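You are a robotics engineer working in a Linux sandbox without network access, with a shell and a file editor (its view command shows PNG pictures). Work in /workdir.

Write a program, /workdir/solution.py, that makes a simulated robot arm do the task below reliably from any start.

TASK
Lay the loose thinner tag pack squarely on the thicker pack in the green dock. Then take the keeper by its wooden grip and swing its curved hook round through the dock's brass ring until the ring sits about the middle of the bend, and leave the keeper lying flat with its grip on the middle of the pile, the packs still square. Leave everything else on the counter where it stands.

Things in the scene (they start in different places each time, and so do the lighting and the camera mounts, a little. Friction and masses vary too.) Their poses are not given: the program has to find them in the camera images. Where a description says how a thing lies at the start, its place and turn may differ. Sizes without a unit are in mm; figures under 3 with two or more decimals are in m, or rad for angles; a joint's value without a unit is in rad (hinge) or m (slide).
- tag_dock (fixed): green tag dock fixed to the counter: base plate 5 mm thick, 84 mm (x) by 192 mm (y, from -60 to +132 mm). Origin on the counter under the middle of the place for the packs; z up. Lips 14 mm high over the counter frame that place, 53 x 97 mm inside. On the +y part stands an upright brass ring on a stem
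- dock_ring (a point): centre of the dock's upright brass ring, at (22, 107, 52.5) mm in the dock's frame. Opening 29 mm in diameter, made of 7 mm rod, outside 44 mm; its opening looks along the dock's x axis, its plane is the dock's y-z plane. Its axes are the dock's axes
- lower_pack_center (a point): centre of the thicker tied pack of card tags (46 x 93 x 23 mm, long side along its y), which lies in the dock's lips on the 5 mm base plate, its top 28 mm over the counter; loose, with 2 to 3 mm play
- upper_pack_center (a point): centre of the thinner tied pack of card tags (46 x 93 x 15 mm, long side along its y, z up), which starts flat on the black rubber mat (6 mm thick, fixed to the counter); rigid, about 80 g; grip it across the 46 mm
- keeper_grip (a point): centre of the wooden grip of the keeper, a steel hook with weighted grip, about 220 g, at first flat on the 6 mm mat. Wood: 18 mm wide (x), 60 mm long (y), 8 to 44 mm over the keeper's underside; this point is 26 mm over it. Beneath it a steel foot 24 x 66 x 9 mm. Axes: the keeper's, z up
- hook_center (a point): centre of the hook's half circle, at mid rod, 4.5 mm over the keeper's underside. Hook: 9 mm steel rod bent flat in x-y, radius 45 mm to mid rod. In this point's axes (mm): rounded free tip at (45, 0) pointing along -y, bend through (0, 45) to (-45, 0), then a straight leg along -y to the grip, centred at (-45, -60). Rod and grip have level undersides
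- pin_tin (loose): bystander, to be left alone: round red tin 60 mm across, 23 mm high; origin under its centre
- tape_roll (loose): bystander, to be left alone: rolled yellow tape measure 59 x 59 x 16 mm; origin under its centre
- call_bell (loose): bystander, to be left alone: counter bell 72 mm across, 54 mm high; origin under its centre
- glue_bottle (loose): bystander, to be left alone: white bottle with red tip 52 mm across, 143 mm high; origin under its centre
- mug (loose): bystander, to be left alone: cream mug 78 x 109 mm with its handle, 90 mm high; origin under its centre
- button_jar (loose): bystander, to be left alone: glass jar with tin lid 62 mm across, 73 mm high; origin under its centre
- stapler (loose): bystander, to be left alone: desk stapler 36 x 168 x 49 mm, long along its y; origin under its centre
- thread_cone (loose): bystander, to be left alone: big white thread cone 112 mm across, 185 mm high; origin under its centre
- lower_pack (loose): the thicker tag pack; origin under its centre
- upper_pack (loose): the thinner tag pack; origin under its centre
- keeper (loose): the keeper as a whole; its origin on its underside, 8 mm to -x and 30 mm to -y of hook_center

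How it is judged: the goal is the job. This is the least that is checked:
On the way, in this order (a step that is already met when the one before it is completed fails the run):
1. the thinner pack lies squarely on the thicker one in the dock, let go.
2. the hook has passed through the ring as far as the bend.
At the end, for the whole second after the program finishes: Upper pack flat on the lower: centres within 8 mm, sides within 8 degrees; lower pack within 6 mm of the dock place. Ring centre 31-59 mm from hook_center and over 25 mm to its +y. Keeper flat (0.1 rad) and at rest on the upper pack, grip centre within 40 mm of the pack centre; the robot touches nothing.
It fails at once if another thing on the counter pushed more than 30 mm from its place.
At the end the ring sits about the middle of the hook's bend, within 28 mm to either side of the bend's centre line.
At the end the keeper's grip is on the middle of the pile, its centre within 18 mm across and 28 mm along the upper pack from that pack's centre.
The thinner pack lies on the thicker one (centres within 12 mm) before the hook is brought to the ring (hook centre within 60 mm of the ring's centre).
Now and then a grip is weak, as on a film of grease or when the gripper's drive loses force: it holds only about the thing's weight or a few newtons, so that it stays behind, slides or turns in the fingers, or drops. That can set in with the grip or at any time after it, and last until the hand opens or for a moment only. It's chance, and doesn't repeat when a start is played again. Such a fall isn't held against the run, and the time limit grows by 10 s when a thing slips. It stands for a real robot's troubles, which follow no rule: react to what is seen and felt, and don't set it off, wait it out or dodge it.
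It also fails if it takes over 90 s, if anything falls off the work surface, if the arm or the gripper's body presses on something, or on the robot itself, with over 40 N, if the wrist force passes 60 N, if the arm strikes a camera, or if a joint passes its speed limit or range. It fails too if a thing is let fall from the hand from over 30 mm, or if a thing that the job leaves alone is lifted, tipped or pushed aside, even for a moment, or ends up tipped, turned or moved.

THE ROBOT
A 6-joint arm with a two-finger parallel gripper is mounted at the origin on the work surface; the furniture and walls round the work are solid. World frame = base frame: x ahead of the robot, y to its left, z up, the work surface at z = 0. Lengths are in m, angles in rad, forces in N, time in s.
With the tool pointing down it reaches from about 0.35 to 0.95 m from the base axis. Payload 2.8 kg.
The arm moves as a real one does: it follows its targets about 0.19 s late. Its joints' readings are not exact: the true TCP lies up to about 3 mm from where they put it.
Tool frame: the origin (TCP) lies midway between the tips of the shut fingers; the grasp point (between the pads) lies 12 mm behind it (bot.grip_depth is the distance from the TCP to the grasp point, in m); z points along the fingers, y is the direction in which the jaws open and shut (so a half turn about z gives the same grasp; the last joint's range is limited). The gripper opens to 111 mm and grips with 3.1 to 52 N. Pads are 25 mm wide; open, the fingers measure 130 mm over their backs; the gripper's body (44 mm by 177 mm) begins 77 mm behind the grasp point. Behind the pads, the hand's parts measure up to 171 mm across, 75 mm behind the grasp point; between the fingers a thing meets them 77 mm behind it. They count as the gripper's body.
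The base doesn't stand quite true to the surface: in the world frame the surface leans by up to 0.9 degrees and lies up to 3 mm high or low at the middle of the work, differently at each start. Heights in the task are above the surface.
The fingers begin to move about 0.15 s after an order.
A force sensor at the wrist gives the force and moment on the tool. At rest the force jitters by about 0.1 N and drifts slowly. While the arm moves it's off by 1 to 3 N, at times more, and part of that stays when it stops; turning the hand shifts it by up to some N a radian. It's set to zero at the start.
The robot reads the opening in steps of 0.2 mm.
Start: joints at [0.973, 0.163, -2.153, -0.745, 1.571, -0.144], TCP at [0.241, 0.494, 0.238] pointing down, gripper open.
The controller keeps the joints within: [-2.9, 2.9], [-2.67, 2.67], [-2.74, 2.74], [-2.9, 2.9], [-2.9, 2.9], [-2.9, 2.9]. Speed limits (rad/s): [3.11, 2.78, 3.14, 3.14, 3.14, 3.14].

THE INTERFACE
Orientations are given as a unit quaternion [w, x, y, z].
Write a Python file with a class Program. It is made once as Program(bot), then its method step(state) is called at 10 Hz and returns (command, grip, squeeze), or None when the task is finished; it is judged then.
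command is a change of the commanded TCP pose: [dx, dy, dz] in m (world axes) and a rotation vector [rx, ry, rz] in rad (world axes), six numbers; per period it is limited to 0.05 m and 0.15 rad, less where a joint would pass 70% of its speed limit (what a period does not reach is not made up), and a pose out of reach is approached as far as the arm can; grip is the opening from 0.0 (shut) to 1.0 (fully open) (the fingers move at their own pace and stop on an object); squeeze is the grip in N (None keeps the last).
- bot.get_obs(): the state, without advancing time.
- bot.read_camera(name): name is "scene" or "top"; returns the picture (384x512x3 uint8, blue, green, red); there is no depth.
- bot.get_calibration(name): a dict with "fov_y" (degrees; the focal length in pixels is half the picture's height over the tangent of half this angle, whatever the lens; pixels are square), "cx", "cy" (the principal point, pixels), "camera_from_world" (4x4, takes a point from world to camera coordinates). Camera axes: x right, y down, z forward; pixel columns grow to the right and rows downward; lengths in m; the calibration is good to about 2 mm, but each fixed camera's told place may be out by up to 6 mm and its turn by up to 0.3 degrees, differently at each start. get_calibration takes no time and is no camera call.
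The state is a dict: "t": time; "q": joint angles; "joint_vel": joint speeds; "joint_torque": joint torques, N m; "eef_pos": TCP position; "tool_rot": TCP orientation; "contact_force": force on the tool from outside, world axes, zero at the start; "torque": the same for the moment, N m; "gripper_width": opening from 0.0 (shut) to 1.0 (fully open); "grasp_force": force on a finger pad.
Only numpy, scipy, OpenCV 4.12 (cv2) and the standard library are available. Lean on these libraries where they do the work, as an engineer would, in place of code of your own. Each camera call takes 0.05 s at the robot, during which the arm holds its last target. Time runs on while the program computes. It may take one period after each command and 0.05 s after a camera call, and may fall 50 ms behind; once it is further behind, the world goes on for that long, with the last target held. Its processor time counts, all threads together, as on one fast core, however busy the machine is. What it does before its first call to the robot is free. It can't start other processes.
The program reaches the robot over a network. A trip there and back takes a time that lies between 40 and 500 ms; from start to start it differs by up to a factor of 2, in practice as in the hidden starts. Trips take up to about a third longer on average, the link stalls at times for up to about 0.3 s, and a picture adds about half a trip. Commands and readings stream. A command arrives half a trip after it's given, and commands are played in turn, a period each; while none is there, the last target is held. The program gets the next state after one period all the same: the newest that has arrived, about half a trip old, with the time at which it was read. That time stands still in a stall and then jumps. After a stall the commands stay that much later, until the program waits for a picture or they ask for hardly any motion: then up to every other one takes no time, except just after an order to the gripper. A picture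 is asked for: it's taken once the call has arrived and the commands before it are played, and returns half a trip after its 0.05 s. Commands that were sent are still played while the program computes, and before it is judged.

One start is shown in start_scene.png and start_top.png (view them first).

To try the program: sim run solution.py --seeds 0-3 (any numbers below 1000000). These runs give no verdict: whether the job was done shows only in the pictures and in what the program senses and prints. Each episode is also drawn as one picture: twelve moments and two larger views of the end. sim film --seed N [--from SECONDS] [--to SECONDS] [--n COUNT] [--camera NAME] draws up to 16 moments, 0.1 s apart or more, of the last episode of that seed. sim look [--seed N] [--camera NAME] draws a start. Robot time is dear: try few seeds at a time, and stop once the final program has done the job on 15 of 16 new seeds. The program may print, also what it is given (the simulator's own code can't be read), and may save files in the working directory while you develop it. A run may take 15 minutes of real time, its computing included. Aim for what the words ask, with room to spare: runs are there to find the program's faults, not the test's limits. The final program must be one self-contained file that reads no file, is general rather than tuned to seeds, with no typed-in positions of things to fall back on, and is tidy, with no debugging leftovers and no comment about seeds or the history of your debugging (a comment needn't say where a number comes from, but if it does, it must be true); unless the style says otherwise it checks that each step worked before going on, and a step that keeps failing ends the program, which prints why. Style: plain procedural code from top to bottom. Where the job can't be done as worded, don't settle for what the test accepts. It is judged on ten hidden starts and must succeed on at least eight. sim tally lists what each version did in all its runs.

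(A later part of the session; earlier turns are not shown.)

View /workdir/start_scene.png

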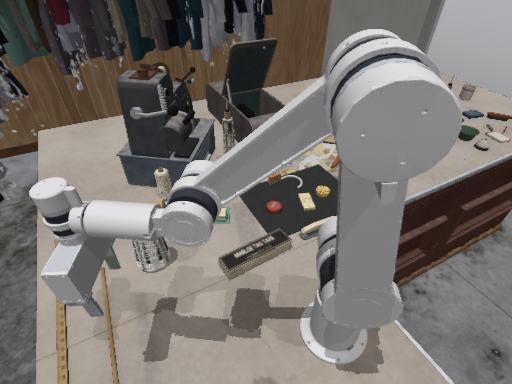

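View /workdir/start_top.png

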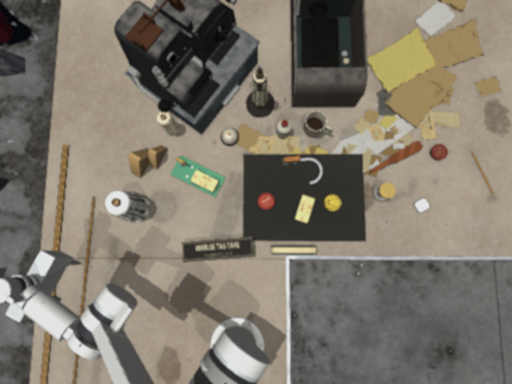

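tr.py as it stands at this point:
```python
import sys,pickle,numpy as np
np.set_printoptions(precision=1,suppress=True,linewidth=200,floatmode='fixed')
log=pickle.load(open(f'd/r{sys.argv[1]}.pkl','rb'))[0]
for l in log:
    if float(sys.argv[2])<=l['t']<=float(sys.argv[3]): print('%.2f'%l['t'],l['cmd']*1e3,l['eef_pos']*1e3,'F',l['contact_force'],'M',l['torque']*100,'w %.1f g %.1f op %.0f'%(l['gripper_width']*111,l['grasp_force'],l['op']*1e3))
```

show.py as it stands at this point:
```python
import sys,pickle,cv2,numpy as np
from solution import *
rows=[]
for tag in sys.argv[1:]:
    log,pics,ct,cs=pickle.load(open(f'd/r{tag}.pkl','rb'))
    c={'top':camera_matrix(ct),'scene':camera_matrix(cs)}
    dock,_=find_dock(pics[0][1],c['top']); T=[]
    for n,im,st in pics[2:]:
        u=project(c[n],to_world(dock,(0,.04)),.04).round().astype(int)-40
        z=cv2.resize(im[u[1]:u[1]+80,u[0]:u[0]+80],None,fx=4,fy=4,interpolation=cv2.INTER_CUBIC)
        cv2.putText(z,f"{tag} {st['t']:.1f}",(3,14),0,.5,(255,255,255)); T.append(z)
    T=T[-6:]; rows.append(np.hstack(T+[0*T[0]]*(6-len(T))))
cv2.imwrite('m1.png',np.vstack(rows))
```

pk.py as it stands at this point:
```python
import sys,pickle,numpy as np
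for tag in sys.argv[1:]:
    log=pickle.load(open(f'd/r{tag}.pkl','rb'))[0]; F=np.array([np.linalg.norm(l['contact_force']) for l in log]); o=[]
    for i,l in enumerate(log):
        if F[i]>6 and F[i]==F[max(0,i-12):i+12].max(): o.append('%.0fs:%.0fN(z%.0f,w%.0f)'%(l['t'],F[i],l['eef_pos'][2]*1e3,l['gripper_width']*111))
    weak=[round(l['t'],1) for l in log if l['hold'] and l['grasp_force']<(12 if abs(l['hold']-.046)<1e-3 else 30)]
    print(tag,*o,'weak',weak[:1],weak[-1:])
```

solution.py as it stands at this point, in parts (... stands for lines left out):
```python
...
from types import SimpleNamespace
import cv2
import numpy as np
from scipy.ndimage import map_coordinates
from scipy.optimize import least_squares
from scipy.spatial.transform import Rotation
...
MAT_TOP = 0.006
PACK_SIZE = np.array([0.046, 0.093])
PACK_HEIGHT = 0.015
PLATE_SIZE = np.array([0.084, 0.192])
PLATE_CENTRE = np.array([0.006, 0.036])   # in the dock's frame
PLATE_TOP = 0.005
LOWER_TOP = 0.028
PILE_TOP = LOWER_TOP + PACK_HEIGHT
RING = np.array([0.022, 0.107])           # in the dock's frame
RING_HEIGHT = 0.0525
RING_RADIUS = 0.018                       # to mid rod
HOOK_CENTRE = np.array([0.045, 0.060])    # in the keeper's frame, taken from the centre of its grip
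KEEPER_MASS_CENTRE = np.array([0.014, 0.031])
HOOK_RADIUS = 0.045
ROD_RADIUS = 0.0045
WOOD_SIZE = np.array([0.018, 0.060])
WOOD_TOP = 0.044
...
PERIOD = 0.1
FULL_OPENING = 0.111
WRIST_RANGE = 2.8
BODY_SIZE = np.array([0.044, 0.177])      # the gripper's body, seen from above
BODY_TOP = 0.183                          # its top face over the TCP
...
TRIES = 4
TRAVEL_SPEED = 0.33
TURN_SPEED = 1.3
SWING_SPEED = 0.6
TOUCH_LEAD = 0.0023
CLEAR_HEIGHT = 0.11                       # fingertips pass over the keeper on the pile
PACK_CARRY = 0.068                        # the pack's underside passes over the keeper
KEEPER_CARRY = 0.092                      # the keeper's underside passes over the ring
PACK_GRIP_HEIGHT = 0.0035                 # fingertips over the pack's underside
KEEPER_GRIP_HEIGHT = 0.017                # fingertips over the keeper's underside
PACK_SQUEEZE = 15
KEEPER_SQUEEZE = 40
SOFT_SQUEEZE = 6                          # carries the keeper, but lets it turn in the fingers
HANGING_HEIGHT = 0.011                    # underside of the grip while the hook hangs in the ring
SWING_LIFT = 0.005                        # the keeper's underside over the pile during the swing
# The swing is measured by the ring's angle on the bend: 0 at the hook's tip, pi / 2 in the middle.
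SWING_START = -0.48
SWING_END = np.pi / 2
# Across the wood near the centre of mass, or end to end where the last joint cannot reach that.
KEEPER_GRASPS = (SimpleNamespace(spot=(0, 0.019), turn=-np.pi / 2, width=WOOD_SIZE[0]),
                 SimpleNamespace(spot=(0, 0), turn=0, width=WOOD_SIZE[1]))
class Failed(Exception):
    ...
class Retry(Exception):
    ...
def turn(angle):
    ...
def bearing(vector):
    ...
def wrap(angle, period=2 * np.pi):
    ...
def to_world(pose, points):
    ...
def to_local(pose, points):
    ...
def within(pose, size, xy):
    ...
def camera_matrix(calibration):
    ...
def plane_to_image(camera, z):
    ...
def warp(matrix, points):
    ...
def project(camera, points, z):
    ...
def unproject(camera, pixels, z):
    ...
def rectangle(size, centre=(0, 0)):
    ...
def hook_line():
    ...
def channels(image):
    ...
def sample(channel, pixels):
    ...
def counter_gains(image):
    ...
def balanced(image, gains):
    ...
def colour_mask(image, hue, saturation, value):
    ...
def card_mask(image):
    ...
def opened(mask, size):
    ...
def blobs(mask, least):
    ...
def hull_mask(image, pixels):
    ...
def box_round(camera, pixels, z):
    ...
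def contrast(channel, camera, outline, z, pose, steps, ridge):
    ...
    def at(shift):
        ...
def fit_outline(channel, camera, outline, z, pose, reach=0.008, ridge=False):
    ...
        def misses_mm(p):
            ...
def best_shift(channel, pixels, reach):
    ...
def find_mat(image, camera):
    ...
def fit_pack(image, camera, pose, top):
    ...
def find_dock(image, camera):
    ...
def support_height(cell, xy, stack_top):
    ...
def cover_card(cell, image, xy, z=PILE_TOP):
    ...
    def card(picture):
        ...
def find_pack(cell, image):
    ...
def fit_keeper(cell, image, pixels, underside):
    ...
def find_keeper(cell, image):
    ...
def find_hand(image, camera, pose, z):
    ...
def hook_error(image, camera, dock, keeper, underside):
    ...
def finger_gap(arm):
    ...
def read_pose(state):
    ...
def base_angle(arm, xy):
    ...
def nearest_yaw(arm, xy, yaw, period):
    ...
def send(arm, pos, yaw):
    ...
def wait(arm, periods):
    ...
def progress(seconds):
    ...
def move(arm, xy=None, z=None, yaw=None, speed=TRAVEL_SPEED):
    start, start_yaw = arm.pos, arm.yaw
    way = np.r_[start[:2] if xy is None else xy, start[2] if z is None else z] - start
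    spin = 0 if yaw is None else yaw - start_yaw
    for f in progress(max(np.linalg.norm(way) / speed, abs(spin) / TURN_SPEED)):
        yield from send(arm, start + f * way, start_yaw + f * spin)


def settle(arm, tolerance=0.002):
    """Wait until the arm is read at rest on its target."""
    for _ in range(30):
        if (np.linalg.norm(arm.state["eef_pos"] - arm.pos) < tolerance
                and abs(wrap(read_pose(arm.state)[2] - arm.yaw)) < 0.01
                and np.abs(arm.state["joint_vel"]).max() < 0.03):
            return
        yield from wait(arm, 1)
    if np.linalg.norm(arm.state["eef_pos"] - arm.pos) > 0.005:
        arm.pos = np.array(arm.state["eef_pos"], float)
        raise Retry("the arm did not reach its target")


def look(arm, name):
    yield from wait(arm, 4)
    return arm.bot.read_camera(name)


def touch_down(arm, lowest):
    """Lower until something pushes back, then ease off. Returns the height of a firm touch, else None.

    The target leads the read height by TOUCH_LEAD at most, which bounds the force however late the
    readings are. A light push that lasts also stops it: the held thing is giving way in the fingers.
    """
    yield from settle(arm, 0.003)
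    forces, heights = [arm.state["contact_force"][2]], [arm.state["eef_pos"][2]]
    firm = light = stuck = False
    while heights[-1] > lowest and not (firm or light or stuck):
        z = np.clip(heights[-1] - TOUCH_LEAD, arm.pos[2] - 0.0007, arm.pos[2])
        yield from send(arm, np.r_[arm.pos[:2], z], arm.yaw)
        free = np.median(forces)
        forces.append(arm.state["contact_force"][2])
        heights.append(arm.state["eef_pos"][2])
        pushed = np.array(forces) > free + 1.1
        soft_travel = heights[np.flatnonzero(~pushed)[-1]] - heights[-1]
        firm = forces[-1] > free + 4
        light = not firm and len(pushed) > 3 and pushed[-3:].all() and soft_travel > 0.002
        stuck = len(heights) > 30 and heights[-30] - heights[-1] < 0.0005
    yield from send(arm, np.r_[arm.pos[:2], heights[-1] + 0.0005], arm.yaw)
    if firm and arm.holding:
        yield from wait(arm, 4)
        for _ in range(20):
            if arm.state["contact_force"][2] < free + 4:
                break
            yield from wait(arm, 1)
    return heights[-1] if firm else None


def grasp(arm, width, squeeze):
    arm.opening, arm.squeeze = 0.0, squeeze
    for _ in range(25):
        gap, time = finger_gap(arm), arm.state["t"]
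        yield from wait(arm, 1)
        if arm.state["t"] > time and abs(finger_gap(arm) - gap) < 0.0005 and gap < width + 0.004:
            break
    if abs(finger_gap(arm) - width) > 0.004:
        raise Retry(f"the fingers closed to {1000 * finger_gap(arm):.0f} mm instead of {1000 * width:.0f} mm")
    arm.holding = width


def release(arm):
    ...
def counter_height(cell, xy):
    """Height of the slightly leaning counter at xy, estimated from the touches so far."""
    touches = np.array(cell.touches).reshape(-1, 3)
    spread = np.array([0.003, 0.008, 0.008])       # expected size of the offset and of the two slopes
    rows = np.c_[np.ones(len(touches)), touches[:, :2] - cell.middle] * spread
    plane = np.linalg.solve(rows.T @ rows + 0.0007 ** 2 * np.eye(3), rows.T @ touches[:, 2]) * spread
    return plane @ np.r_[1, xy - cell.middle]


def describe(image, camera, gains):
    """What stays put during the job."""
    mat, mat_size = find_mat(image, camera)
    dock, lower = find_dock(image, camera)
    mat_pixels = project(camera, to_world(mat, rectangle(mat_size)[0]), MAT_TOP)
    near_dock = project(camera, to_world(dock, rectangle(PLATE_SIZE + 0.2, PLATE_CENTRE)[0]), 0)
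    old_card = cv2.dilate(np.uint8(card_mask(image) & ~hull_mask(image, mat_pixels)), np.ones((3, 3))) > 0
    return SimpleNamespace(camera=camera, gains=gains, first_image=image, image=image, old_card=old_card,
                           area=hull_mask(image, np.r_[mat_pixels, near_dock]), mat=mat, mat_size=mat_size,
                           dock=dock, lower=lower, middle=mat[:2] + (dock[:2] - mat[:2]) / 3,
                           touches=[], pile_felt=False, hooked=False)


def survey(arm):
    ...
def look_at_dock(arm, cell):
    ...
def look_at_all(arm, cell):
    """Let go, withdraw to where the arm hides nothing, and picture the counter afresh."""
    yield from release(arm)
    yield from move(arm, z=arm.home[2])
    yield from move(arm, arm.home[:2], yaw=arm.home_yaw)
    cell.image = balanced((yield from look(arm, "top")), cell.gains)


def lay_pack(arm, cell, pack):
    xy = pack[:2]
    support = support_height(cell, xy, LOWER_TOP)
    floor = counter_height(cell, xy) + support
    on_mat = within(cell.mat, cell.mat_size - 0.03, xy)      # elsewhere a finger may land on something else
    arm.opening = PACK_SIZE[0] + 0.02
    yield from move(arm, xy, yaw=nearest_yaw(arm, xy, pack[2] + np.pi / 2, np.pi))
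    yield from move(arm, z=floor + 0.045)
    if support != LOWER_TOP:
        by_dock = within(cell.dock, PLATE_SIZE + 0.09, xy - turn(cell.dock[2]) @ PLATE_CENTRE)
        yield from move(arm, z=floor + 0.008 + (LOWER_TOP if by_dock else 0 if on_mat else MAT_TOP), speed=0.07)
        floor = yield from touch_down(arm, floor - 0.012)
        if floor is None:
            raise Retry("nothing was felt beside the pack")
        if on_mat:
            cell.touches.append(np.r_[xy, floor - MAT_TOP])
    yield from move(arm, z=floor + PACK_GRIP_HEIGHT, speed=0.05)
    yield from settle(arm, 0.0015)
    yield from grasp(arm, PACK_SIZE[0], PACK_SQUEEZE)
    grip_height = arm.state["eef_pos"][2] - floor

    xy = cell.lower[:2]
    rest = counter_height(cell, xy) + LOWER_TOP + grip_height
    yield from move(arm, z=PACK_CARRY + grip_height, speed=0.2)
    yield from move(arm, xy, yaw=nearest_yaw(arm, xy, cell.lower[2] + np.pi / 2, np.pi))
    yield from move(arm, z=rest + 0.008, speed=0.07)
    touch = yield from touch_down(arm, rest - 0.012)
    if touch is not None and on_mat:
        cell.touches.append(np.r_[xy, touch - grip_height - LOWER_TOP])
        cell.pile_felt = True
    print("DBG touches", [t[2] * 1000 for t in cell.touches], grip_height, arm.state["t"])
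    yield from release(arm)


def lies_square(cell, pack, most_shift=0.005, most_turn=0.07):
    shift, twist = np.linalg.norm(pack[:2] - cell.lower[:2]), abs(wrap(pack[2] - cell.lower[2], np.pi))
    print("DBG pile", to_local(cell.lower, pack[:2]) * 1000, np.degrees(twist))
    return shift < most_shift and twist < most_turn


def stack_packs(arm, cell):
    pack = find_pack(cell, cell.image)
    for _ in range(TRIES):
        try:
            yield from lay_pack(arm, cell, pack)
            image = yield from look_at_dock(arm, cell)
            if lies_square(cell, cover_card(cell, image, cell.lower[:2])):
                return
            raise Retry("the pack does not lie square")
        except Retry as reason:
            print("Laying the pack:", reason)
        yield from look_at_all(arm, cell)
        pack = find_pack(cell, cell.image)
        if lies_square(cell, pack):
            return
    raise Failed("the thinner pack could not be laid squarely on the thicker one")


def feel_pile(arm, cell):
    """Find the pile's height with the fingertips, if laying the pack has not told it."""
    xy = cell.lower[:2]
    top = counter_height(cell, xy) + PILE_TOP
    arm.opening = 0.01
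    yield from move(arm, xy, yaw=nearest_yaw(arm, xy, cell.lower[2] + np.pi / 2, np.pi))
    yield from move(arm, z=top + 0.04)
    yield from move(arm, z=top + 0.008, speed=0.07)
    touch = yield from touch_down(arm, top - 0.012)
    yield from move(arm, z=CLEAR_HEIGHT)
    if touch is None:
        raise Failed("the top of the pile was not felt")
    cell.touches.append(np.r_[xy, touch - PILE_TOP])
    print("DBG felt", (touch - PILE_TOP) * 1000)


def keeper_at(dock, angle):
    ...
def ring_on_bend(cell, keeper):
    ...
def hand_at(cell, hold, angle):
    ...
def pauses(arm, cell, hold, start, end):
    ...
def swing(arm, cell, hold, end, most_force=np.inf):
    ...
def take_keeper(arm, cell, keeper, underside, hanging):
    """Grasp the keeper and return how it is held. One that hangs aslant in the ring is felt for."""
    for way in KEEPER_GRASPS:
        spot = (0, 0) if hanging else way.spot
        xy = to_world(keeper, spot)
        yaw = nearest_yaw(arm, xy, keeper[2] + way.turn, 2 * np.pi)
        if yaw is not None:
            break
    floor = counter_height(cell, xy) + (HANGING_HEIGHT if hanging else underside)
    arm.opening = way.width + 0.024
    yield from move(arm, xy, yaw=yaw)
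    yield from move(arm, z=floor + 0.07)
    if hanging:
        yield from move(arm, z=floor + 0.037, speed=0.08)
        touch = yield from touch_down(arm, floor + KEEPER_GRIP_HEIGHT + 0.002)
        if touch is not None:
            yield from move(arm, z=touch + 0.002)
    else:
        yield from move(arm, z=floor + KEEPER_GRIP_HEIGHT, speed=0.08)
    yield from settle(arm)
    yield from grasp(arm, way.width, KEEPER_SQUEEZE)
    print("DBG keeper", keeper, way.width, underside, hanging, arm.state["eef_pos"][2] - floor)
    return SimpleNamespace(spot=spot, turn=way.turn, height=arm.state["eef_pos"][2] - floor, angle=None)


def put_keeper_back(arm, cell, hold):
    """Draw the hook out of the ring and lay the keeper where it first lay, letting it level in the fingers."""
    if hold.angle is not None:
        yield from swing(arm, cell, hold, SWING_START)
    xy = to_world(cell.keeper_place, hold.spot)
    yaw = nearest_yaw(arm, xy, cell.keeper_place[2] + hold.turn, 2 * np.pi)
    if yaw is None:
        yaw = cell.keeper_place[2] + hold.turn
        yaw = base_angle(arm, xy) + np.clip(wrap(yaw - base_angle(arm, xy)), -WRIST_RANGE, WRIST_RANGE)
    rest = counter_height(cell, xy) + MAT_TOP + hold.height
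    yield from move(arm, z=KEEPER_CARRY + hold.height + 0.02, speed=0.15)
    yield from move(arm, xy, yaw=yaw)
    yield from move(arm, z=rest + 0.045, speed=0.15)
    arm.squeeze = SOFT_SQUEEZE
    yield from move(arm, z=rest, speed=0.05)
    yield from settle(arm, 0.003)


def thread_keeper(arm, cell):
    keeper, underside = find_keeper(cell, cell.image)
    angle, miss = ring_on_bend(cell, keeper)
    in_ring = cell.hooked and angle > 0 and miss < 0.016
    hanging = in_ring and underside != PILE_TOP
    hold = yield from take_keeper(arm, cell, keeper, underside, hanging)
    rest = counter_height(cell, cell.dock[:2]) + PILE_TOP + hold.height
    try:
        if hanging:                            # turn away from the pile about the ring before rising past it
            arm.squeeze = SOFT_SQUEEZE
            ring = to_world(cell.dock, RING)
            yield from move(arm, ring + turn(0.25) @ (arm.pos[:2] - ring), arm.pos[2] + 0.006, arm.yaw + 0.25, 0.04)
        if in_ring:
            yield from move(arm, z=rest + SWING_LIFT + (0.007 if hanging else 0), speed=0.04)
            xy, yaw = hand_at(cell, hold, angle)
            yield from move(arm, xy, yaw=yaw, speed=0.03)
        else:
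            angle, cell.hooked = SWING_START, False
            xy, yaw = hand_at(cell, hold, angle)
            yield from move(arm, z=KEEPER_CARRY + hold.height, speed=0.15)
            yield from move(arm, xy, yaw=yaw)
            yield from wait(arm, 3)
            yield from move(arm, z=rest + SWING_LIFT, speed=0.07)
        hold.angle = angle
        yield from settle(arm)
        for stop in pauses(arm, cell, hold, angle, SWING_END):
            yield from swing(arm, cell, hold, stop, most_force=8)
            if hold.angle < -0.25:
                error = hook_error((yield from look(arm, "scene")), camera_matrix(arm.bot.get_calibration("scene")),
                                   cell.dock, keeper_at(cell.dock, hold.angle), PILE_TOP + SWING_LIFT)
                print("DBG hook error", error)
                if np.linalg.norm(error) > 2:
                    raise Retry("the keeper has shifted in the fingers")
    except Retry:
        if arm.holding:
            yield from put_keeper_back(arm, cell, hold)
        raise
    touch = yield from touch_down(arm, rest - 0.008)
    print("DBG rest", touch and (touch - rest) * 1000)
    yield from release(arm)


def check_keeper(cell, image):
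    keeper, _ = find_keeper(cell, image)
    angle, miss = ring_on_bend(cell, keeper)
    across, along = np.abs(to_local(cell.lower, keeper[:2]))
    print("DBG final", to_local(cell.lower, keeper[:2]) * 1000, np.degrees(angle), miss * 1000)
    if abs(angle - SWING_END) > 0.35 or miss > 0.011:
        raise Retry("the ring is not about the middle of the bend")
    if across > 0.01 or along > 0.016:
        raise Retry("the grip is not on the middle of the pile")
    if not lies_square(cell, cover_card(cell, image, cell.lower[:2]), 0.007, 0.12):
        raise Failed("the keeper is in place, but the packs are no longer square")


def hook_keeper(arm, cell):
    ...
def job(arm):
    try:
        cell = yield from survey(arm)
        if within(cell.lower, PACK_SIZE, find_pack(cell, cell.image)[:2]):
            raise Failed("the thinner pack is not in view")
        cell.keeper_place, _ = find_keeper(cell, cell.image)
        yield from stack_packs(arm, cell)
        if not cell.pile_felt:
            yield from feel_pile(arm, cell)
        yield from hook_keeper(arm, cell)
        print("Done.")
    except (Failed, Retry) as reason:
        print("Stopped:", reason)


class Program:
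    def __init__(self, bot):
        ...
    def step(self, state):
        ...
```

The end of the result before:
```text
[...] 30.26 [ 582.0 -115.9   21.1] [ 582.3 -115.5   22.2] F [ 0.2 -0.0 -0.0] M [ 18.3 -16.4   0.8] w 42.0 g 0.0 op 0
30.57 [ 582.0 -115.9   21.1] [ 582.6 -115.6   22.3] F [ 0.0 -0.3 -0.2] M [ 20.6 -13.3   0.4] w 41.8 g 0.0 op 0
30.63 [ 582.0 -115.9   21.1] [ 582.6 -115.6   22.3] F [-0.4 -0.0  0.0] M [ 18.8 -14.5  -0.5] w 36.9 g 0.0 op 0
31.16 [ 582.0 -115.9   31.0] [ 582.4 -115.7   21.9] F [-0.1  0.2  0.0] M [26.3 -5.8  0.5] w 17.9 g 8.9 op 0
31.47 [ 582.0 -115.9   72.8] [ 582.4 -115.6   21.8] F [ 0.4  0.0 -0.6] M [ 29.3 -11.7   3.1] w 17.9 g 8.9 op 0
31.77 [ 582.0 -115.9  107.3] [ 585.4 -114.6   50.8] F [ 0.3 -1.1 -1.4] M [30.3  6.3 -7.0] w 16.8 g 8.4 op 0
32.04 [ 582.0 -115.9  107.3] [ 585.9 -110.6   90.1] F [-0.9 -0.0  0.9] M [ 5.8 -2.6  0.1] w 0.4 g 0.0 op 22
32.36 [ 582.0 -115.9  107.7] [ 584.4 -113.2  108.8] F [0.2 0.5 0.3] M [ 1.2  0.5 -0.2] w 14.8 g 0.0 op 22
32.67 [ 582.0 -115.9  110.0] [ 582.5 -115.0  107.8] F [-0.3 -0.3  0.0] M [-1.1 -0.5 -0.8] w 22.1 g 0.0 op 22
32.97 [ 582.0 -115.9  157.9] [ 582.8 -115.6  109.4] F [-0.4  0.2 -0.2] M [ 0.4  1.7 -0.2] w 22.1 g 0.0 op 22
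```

```bash
cd /workdir; sim run dev.py --seeds 2; python3 tr.py 65653 30 50 | awk 'NR%3==0'| cut -c1-130
```

```text
seed 2: ran (59.33 s, 0.17 s of it while the program computed)
  peaks (forces smoothed over 0.04 s; joint_speed as a share of its limit): {'wrist_N': 32.02, 'joint_speed': 0.52}
  printed:
    DBG hand [6.3791 1.7671] 1.0
    Laying the pack: the thing slipped out of the fingers
    DBG pile [ 139.3791 -397.4428] 2.1616485427761294
    DBG touches [np.float64(-3.8395109314003517), np.float64(-3.901618460890984), np.float64(3.9598024489867734)] 0.004698618594306571 36.5
    DBG pile [0. 0.] 0.0
    DBG keeper [ 0.5927 -0.0999 -3.7407] 0.018 0.006 False 0.017829058980338056
    Hooking the keeper: the arm did not reach its target
    log 65653
seed 2 drawn, picture: /workdir/pics/film_34_2.png
1 run
30.22 [ 486.3 -251.5   72.7] [ 484.1 -332.9   72.2] F [-0.4  0.5 -0.4] M [-2.6 -1.0  0.1] w 46.0 g 6.9 op 0
30.51 [ 490.3 -154.4   72.7] [ 480.6 -301.6   69.5] F [ 0.1 -1.0 -0.8] M [-6.3 -0.7 -0.7] w 45.8 g 15.0 op 0
30.63 [494.2 -57.3  72.7] [ 483.2 -267.1   70.2] F [-1.3 -1.2 -0.8] M [-2.3  1.5 -0.2] w 45.8 g 15.0 op 0
31.12 [498.2  39.8  72.7] [ 489.7 -148.2   71.9] F [ 0.7 -2.4 -0.9] M [-12.4  -0.4  -0.5] w 45.8 g 15.0 op 0
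31.42 [500.2  88.4  72.7] [493.7 -62.2  71.7] F [-1.5 -3.1  1.4] M [-0.6 -0.9 -0.1] w 45.8 g 15.0 op 0
31.72 [500.2  88.4  62.5] [495.1  33.0  71.9] F [-0.3  0.6 -0.3] M [5.6 3.3 0.9] w 45.8 g 15.0 op 0
32.02 [500.2  88.4  43.2] [498.7  83.9  75.0] F [-0.6  0.7 -0.4] M [ 5.0 -0.8 -0.6] w 45.8 g 15.0 op 0
32.32 [500.2  88.4  38.7] [499.4  87.9  62.8] F [ 0.3  0.8 -0.4] M [-0.8  0.1  0.4] w 45.8 g 15.0 op 0
32.62 [500.2  88.4  38.7] [499.4  88.7  43.7] F [-0.4 -0.7 -0.9] M [-0.7 -0.7 -1.1] w 45.8 g 15.0 op 0
32.91 [500.2  88.4  38.0] [500.4  88.9  39.7] F [-0.5 -0.2 -0.9] M [ 0.8 -0.1 -0.7] w 45.8 g 15.0 op 0
33.22 [500.2  88.4  37.5] [500.7  88.9  39.8] F [ 0.1 -0.2 -0.8] M [-1.1 -1.1  0.0] w 45.8 g 15.0 op 0
33.50 [500.2  88.4  35.7] [500.1  88.9  38.0] F [-0.2 -0.1 -0.7] M [-0.3 -0.2  0.0] w 45.8 g 15.0 op 0
33.82 [500.2  88.4  34.8] [500.8  88.7  37.1] F [-0.3 -0.0  0.2] M [-3.9  7.0 -1.2] w 45.8 g 15.0 op 0
34.12 [500.2  88.4  37.2] [501.2  88.7  36.7] F [-2.3 -0.4  9.4] M [-10.4  69.9   0.6] w 45.8 g 15.0 op 0
34.42 [500.2  88.4  37.2] [501.5  88.7  36.6] F [-4.2 -0.5 15.2] M [ -9.4 109.7  -1.5] w 45.8 g 15.0 op 0
34.71 [500.2  88.4  37.2] [501.5  88.7  36.6] F [-3.9 -0.9 15.3] M [-10.3 109.6  -0.8] w 45.8 g 15.0 op 0
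35.02 [500.2  88.4  37.2] [501.6  88.7  36.7] F [-4.1 -0.8 15.1] M [ -9.9 111.4  -2.2] w 45.8 g 15.0 op 0
35.32 [500.2  88.4  37.2] [501.6  88.7  36.6] F [-3.7 -0.7 15.3] M [ -7.2 109.5   0.2] w 45.8 g 15.0 op 0
35.61 [500.2  88.4  37.2] [501.5  88.7  36.6] F [-3.8 -1.0 15.3] M [-10.2 109.0   0.1] w 45.8 g 15.0 op 0
35.92 [500.2  88.4  37.2] [501.6  88.7  36.6] F [-3.9 -0.6 15.1] M [-10.0 109.5  -1.9] w 45.8 g 15.0 op 0
36.22 [500.2  88.4  37.2] [501.5  88.7  36.6] F [-3.7 -0.7 15.1] M [ -9.0 110.7  -1.3] w 45.8 g 15.0 op 0
36.50 [500.2  88.4  37.2] [501.6  88.7  36.6] F [-3.6 -0.7 15.1] M [ -9.6 109.8   0.2] w 45.8 g 15.0 op 66
36.82 [500.2  88.4  37.2] [501.5  88.7  36.6] F [1.2 0.3 4.6] M [  1.5 -19.3   0.3] w 46.0 g 4.6 op 66
37.12 [500.2  88.4  53.3] [500.6  88.7  36.4] F [0.6 0.2 0.0] M [-1.8  0.3 -0.4] w 65.4 g 0.0 op 66
37.42 [500.2  88.4 106.0] [500.6  88.7  42.0] F [-0.9  0.2 -0.8] M [0.4 1.9 0.8] w 65.7 g 0.0 op 66
37.59 [501.3  66.7 110.0] [501.4  88.7  65.3] F [ 0.7 -1.3  0.4] M [ 1.6 -1.4 -0.7] w 65.7 g 0.0 op 66
38.01 [505.9 -25.7 110.0] [500.4  88.7 110.5] F [ 0.3 -0.5  0.7] M [-0.3 -0.1 -1.6] w 65.7 g 0.0 op 66
38.32 [ 510.8 -123.4  110.0] [505.4  47.5 110.2] F [-2.4  0.4  0.9] M [3.0 1.5 0.7] w 65.7 g 0.0 op 66
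38.62 [ 515.4 -215.8  110.0] [508.2 -45.3 111.4] F [ 1.3  0.1 -0.4] M [ 0.8  2.6 -1.6] w 65.7 g 0.0 op 66
38.91 [ 516.5 -237.5  110.0] [ 514.4 -140.5  113.7] F [-0.4 -0.5 -0.3] M [ 1.1 -1.0  0.3] w 65.7 g 0.0 op 66
39.19 [ 516.5 -237.5  110.0] [ 517.4 -217.1  113.1] F [-0.3 -0.3 -0.1] M [-6.6 -0.6 -0.6] w 65.7 g 0.0 op 66
39.87 [ 536.2 -200.9  110.0] [ 516.9 -236.9  110.7] F [-0.1 -0.2 -0.4] M [-1.6  1.4  1.1] w 65.7 g 0.0 op 42
40.17 [ 573.2 -131.8  110.0] [ 524.9 -223.6  110.8] F [-1.1 -1.6 -1.3] M [-5.2  4.4  0.1] w 45.3 g 0.0 op 42
40.47 [ 582.0 -115.5  107.2] [ 558.9 -162.3  110.9] F [-2.2  0.2 -0.5] M [ 0.4 -0.3  1.1] w 42.0 g 0.0 op 42
40.77 [ 582.0 -115.5   79.0] [ 579.7 -122.2  110.0] F [0.2 0.7 0.6] M [ 2.5 -2.2  0.0] w 42.0 g 0.0 op 42
41.07 [ 582.0 -115.5   71.1] [ 580.3 -118.0   89.6] F [-1.1 -1.6 -2.0] M [-0.4  5.1 -0.2] w 42.0 g 0.0 op 42
41.37 [ 582.0 -115.5   49.6] [ 582.6 -115.7   73.9] F [-0.3  0.3 -0.2] M [ 21.0 -12.6  -1.8] w 42.0 g 0.0 op 42
41.67 [ 582.0 -115.5   28.2] [ 580.0 -115.4   57.6] F [-0.6 -0.5 -0.2] M [ 19.3 -11.2  -0.3] w 42.0 g 0.0 op 42
41.95 [ 582.0 -115.5   23.1] [ 581.5 -115.4   37.6] F [0.4 0.4 0.0] M [ 19.1 -13.8  -0.6] w 42.0 g 0.0 op 42
42.27 [ 582.0 -115.5   23.1] [ 581.7 -115.1   24.1] F [ 0.3 -0.7  0.3] M [ 19.6 -12.3  -1.2] w 42.0 g 0.0 op 42
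42.57 [ 582.0 -115.5   23.1] [ 582.5 -115.3   24.4] F [-0.1 -0.3  0.4] M [ 19.4 -12.7   0.8] w 42.0 g 0.0 op 0
42.85 [ 582.0 -115.5   23.1] [ 582.5 -115.2   24.3] F [-0.0 -0.3  0.3] M [ 19.5 -14.0   0.8] w 24.8 g 0.0 op 0
43.16 [ 582.0 -115.5   32.8] [ 582.5 -115.4   24.0] F [-6.7  3.5 13.0] M [ 35.0 166.6 -57.9] w 17.9 g 39.9 op 0
43.46 [ 582.0 -115.5   73.7] [ 582.5 -115.3   24.1] F [-0.1  0.8 -2.6] M [ 42.4 -15.2  -7.0] w 17.9 g 39.9 op 0
43.76 [ 582.0 -115.5  107.4] [ 586.6 -112.8   55.9] F [ 1.6  0.8 -0.2] M [ 28.0 -42.5   4.5] w 17.9 g 39.9 op 0
44.07 [581.8 -98.0 109.8] [ 585.7 -112.1   96.6] F [-0.2 -1.3 -1.3] M [-0.6 -0.1 -0.1] w 17.9 g 39.9 op 0
44.36 [581.1 -23.3 109.8] [ 585.4 -113.3  109.6] F [-0.1 -0.2 -2.2] M [-3.5  0.6  0.4] w 17.9 g 39.9 op 0
44.67 [580.4  55.8 109.8] [581.7 -91.8 110.2] F [-0.3 -1.4 -3.8] M [-11.2   0.5  -0.2] w 17.9 g 39.9 op 0
44.94 [580.0  95.3 109.8] [581.0 -24.4 109.4] F [-2.2 -2.2 -2.9] M [-0.1 -1.4  1.1] w 17.9 g 39.9 op 0
45.24 [580.0  95.3 109.8] [578.6  52.5 109.5] F [-3.5 -1.5 -2.1] M [ 4.7 -0.7 -0.9] w 17.9 g 39.9 op 0
45.49 [580.0  95.3  99.7] [578.7  87.2 112.3] F [-0.9  0.2 -3.6] M [ 5.5  1.1 -0.6] w 17.9 g 39.9 op 0
45.87 [580.0  95.3  79.6] [579.1  94.2 107.6] F [-0.1 -0.3 -1.9] M [-2.0 -0.4  0.5] w 17.9 g 39.9 op 0
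46.15 [580.0  95.3  69.5] [581.1  95.4  93.1] F [ 0.0 -0.3 -1.7] M [-0.2  0.6 -0.5] w 17.9 g 39.9 op 0
46.46 [580.0  95.3  69.5] [583.2  95.9  76.2] F [ 1.9 -1.6  5.8] M [31.8 28.3 -7.8] w 17.9 g 40.0 op 0
46.77 [580.0  95.3  69.5] [583.4  95.9  71.5] F [ 0.6 -0.3  5.3] M [24.0 45.7 -2.5] w 17.9 g 40.0 op 0
47.05 [580.0  95.3  69.5] [583.4  95.9  71.6] F [ 0.3 -0.4  5.3] M [22.8 57.6 -1.5] w 17.9 g 40.0 op 0
47.36 [580.0  95.3  69.5] [583.5  95.9  71.6] F [ 0.1 -0.4  4.7] M [22.6 58.4  0.7] w 17.9 g 40.0 op 0
47.66 [580.0  95.3  69.5] [583.5  95.9  71.6] F [ 0.2 -0.4  4.8] M [20.1 56.6  0.2] w 17.9 g 40.0 op 0
47.95 [580.0  95.3  69.5] [583.4  95.9  71.6] F [ 0.1 -0.5  4.7] M [21.3 57.4  0.1] w 17.9 g 40.0 op 0
48.27 [580.0  95.3  69.5] [583.5  95.9  71.6] F [ 0.3 -0.4  5.0] M [20.8 56.5  1.0] w 17.9 g 40.0 op 0
48.57 [580.0  95.3  69.5] [583.5  95.9  71.6] F [ 0.4 -0.4  5.1] M [23.0 58.3 -1.8] w 17.9 g 40.0 op 0
48.87 [580.0  95.3  69.5] [583.5  95.9  71.6] F [ 0.2 -0.5  5.2] M [22.4 57.2  0.5] w 17.9 g 40.0 op 0
49.17 [580.0  95.3  69.5] [583.5  95.9  71.6] F [ 0.4 -0.1  5.2] M [20.8 57.7 -0.0] w 17.9 g 40.0 op 0
49.47 [577.7  92.7  69.5] [583.5  95.9  71.6] F [ 0.4 -0.3  4.9] M [22.2 56.6  0.2] w 17.9 g 40.0 op 0
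49.77 [575.2  90.2  69.5] [583.4  95.8  71.6] F [-0.1 -1.2  5.1] M [-12.8  70.6  15.1] w 17.9 g 40.0 op 0
```

```bash
cd /workdir; python3 - <<'E'
s=open('solution.py').read()
def rep(a,b):
    global s
    assert s.count(a)==1,a
    s=s.replace(a,b)
def between(a,b,new):
    global s
    i=s.index(a); j=s.index(b); s=s[:i]+new+s[j:]
between("def settle(","def look(",'''def pivot(arm, centre, spin, rise=0.0):
    """Turn the hand about an upright axis through `centre`."""
    start, start_yaw = arm.pos, arm.yaw
    for f in progress(abs(spin) / SWING_SPEED):
        xy = centre + turn(f * spin) @ (start[:2] - centre)
        yield from send(arm, np.r_[xy, start[2] + f * rise], start_yaw + f * spin)


def settle(arm, tolerance=0.002):
    """Wait until the arm is read at rest on its target. In contact it stays off by its backlash."""
    for _ in range(25):
        if (np.linalg.norm(arm.state["eef_pos"] - arm.pos) < tolerance
                and abs(wrap(read_pose(arm.state)[2] - arm.yaw)) < 0.01
                and np.abs(arm.state["joint_vel"]).max() < 0.03):
            return
        yield from wait(arm, 1)
    if np.linalg.norm(arm.state["eef_pos"] - arm.pos) > 0.012:
        raise Failed("the arm does not reach its target")


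''')
between("def touch_down(","def grasp(",'''def touch_down(arm, lowest):
    """Lower until something pushes back. Returns the height of the touch, or None if none is felt.

    The target leads the read height by TOUCH_LEAD at most, which bounds the force however late the
    readings are. A light push that lasts also counts: the held thing is giving way in the fingers.
    """
    yield from settle(arm, 0.003)
    forces, heights = [arm.state["contact_force"][2]], [arm.state["eef_pos"][2]]
    while heights[-1] > lowest:
        z = np.clip(heights[-1] - TOUCH_LEAD, arm.pos[2] - 0.0007, arm.pos[2])
        yield from send(arm, np.r_[arm.pos[:2], z], arm.yaw)
        forces.append(arm.state["contact_force"][2])
        heights.append(arm.state["eef_pos"][2])
        push = np.array(forces) - np.median(forces[:-1])
        pushed_way = heights[np.flatnonzero(push < 1.1)[-1]] - heights[-1]
        stuck = len(heights) > 20 and heights[-20] - heights[-1] < 0.0005
        if push[-1] > 4 or (pushed_way > 0.002 and push[-3:].min() > 1.1) or stuck:
            yield from send(arm, np.r_[arm.pos[:2], heights[-1]], arm.yaw)
            return heights[-1]
    return None


''')
rep("np.array(cell.touches).reshape(-1, 3)","np.reshape(list(cell.touches.values()), (-1, 3))")
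rep("touches=[], pile_felt=False, hooked=False","touches={}, hooked=False")
between("def lay_pack(","def lies_square(",'''def take_pack(arm, cell, pack):
    """Grasp the thinner pack and return the fingertips' height over its underside."""
    xy = pack[:2]
    support = support_height(cell, xy, LOWER_TOP)
    floor = counter_height(cell, xy) + support
    on_mat = within(cell.mat, cell.mat_size - 0.03, xy)
    felt_here = on_mat and "mat" in cell.touches and np.linalg.norm(cell.touches["mat"][:2] - xy) < 0.06
    arm.opening = PACK_SIZE[0] + 0.02
    yield from move(arm, xy, yaw=nearest_yaw(arm, xy, pack[2] + np.pi / 2, np.pi))
    yield from move(arm, z=floor + 0.045)
    if support != LOWER_TOP and not felt_here:
        by_dock = within(cell.dock, PLATE_SIZE + 0.09, xy - turn(cell.dock[2]) @ PLATE_CENTRE)
        highest = counter_height(cell, xy) + (LOWER_TOP if by_dock and not on_mat else MAT_TOP)
        yield from move(arm, z=highest + 0.008, speed=0.07)
        floor = yield from touch_down(arm, floor - 0.012)
        if floor is None:
            raise Retry("nothing was felt beside the pack")
        if on_mat:
            cell.touches["mat"] = np.r_[xy, floor - MAT_TOP]
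    yield from move(arm, z=floor + PACK_GRIP_HEIGHT, speed=0.05)
    yield from settle(arm, 0.0015)
    yield from grasp(arm, PACK_SIZE[0], PACK_SQUEEZE)
    return arm.state["eef_pos"][2] - floor


def lay_pack(arm, cell, grip_height):
    xy = cell.lower[:2]
    rest = counter_height(cell, xy) + LOWER_TOP + grip_height
    yield from move(arm, z=PACK_CARRY + grip_height, speed=0.2)
    yield from move(arm, xy, yaw=nearest_yaw(arm, xy, cell.lower[2] + np.pi / 2, np.pi))
    yield from move(arm, z=rest + 0.008, speed=0.07)
    touch = yield from touch_down(arm, rest - 0.012)
    if touch is not None:
        cell.touches.setdefault("dock", np.r_[xy, touch - grip_height - LOWER_TOP])
    print("DBG touches", [float(t[2] * 1000) for t in cell.touches.values()], grip_height, arm.state["t"])
    yield from release(arm)


''')
rep("            yield from lay_pack(arm, cell, pack)\n","            grip_height = yield from take_pack(arm, cell, pack)\n            yield from lay_pack(arm, cell, grip_height)\n")
rep('"""Find the pile\'s height with the fingertips, if laying the pack has not told it."""','"""Find the pile\'s height with bare fingertips: the pack may have slid in the fingers on its way."""')
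rep('''    yield from move(arm, z=top + 0.04)
    yield from move(arm, z=top + 0.008, speed=0.07)
    touch = yield from touch_down(arm, top - 0.012)''','''    yield from move(arm, z=top + (0.004 if "dock" in cell.touches else 0.008), speed=0.09)
    touch = yield from touch_down(arm, top - 0.015)''')
rep("cell.touches.append(np.r_[xy, touch - PILE_TOP])",'cell.touches["dock"] = np.r_[xy, touch - PILE_TOP]')
rep('''        if not cell.pile_felt:
            yield from feel_pile(arm, cell)
''','''        yield from feel_pile(arm, cell)
''')
rep("    if hold.angle is not None:\n","    if hold.angle > SWING_START + 0.2:\n")
rep("angle=None)","angle=SWING_START)")
between("def thread_keeper(","def check_keeper(",'''def check_hook(arm, cell, hold, underside):
    image = yield from look(arm, "scene")
    camera = camera_matrix(arm.bot.get_calibration("scene"))
    error = hook_error(image, camera, cell.dock, keeper_at(cell.dock, hold.angle), underside)
    print("DBG hook error", error)
    if np.linalg.norm(error) > 2.2:
        raise Retry("the keeper has shifted in the fingers")


def bring_to_ring(arm, cell, hold, rest):
    """Carry the keeper to where its tip is just short of the ring, and see that it is still held true."""
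    xy, yaw = hand_at(cell, hold, SWING_START)
    yield from move(arm, z=rest + KEEPER_CARRY - PILE_TOP, speed=0.15)
    yield from move(arm, xy, yaw=yaw)
    yield from wait(arm, 2)
    yield from check_hook(arm, cell, hold, KEEPER_CARRY)
    yield from move(arm, z=rest + SWING_LIFT, speed=0.07)


def raise_in_ring(arm, cell, hold, rest, hanging):
    """Bring a keeper whose hook is in the ring already back onto the path of the swing."""
    ring = to_world(cell.dock, RING)
    xy, yaw = hand_at(cell, hold, hold.angle)
    if hanging:                                # let the ring guide it, and keep it clear of the pile
        arm.squeeze = SOFT_SQUEEZE
        yield from pivot(arm, ring, 0.18, rise=0.006)
    yield from move(arm, z=rest + SWING_LIFT + (HANGING_HEIGHT if hanging else 0), speed=0.04)
    yield from pivot(arm, ring, yaw - arm.yaw)
    yield from move(arm, xy, speed=0.03)


def thread_keeper(arm, cell):
    keeper, underside = find_keeper(cell, cell.image)
    angle, miss = ring_on_bend(cell, keeper)
    cell.hooked = cell.hooked and angle > 0 and miss < 0.016
    hanging = cell.hooked and underside != PILE_TOP
    hold = yield from take_keeper(arm, cell, keeper, underside, hanging)
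    rest = counter_height(cell, cell.dock[:2]) + PILE_TOP + hold.height
    try:
        if cell.hooked:
            hold.angle = angle
            yield from raise_in_ring(arm, cell, hold, rest, hanging)
        else:
            yield from bring_to_ring(arm, cell, hold, rest)
        yield from settle(arm)
        for stop in pauses(arm, cell, hold, hold.angle, SWING_END):
            yield from swing(arm, cell, hold, stop, most_force=12 if hanging else 8)
            if hold.angle < -0.25:
                yield from check_hook(arm, cell, hold, PILE_TOP + SWING_LIFT)
    except Retry:
        if arm.holding:
            yield from put_keeper_back(arm, cell, hold)
        raise
    touch = yield from touch_down(arm, rest - 0.01)
    print("DBG rest", touch and (touch - rest) * 1000)
    yield from release(arm)


''')
rep("SWING_LIFT = 0.005 ","SWING_LIFT = 0.006 ")
open('solution.py','w').write(s)
E
echo '{"65653":["tilt","",0.36],"03160":["swing","drop",1.0],"45570":["swing","drop",1.2]}' > faults.json; sim run dev.py --seeds 0-2; python3 show.py 45570 03160 65653;python3 pk.py 45570 03160 65653
```

View /workdir/m1.png

```text
seed 0: ran (61.15 s, 0.68 s of it while the program computed)
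  peaks (forces smoothed over 0.04 s; joint_speed as a share of its limit): {'wrist_N': 31.03, 'joint_speed': 0.48}
  printed:
    DBG hand [5.4258 1.0833] 1.0
    DBG touches [-0.2029079346131321, 2.8076182345349276] 0.004584929310986417 17.025
    DBG pile [-0.638   1.3576] 0.0
    DBG felt 1.5822206361930726
    DBG keeper [ 0.6043 -0.1148  1.9995] 0.018 0.006 False 0.017281115656220175
    DBG hook error [-0.25  0.5 ]
    DBG hook error [-0.5  0.5]
    FAULT ['swing', 'drop', 1.2] 36.675
    Hooking the keeper: the thing slipped out of the fingers
    DBG pile [-16.7656   0.4077] 12.000000000000004
    The thinner pack has been knocked askew.
    DBG touches [-0.2029079346131321, 1.5822206361930726] 0.004386058659100755 49.725
    DBG pile [0.0815 3.3531] 0.0
    Hooking the keeper: the keeper is not seen lying flat
    Stopped: the keeper is not seen lying flat
    log 45570
seed 1: stopped at 90.00 s: out of time (90.0 s, 0.46 s of it while the program computed)
  peaks (forces smoothed over 0.04 s; joint_speed as a share of its limit): {'wrist_N': 23.56, 'joint_speed': 0.51}
  printed:
    DBG hand [-2.5717  7.1498] 1.0
    DBG touches [-1.0683585148098182, -1.2046227294738414] 0.004656281814882422 16.75
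    DBG pile [-0.539   2.0517] 0.0
    DBG felt -2.5556610426127264
    DBG keeper [ 0.4887 -0.215  -2.3281] 0.06 0.006 False 0.01752815020248985
    DBG hook error [-0.75  0.75]
    DBG hook error [-1.    1.25]
    FAULT ['swing', 'drop', 1.0] 40.5
    Hooking the keeper: the hook met resistance
    DBG pile [-60.3586   3.3252] 3.0000000000000044
    The thinner pack has been knocked askew.
    Laying the pack: the fingers closed to 0 mm instead of 46 mm
    DBG pile [-60.3927   3.3954] 3.0000000000000044
    Laying the pack: the fingers closed to 0 mm instead of 46 mm
    DBG pile [-60.4703   3.3521] 0.0
    Laying the pack: the fingers closed to 0 mm instead of 46 mm
seed 2: ran (69.48 s, 0.42 s of it while the program computed)
  peaks (forces smoothed over 0.04 s; joint_speed as a share of its limit): {'wrist_N': 27.81, 'joint_speed': 0.52}
  printed:
    DBG hand [6.3791 1.7671] 1.0
    DBG touches [-3.846671064513472, -0.22712326012608655] 0.004661444650328035 19.3083
    DBG pile [0.8405 1.9477] 0.0
    DBG felt -1.3412292375493684
    DBG keeper [ 0.5928 -0.1003 -3.7464] 0.018 0.006 False 0.01783418006012544
    DBG hook error [0.   4.25]
    Hooking the keeper: the keeper has shifted in the fingers
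    DBG pile [0.8405 1.9477] 0.0
    DBG keeper [ 0.5905 -0.1032 -3.7595] 0.018 0.006 False 0.017570417263911373
    DBG hook error [-0.75  1.  ]
    DBG hook error [-0.75  1.  ]
    DBG rest -0.6673365980327182
    DBG final [-1.7556 -0.1625] 89.50308395286673 5.466430591191992
    DBG pile [1.3941 0.5536] 0.0
    Done.
    log 65653
seed 0 drawn, picture: /workdir/pics/film_37_0.png
seed 1 drawn, picture: /workdir/pics/film_37_1.png
seed 2 drawn, picture: /workdir/pics/film_37_2.png
3 run
45570 10s:31N(z6,w66) 17s:12N(z35,w46) 25s:16N(z45,w10) 47s:7N(z34,w46) 50s:11N(z42,w46) weak [37.0] [47.9]
03160 10s:24N(z5,w66) 17s:12N(z31,w46) 25s:15N(z40,w10) 30s:8N(z23,w60) 43s:10N(z64,w62) 53s:14N(z27,w61) 65s:14N(z27,w66) 76s:9N(z27,w66) weak [40.9] [53.5]
65653 12s:28N(z2,w66) 20s:16N(z32,w46) 28s:18N(z42,w10) 33s:15N(z21,w18) 51s:7N(z21,w18) 65s:14N(z58,w18) weak [39.1] [40.3]
```

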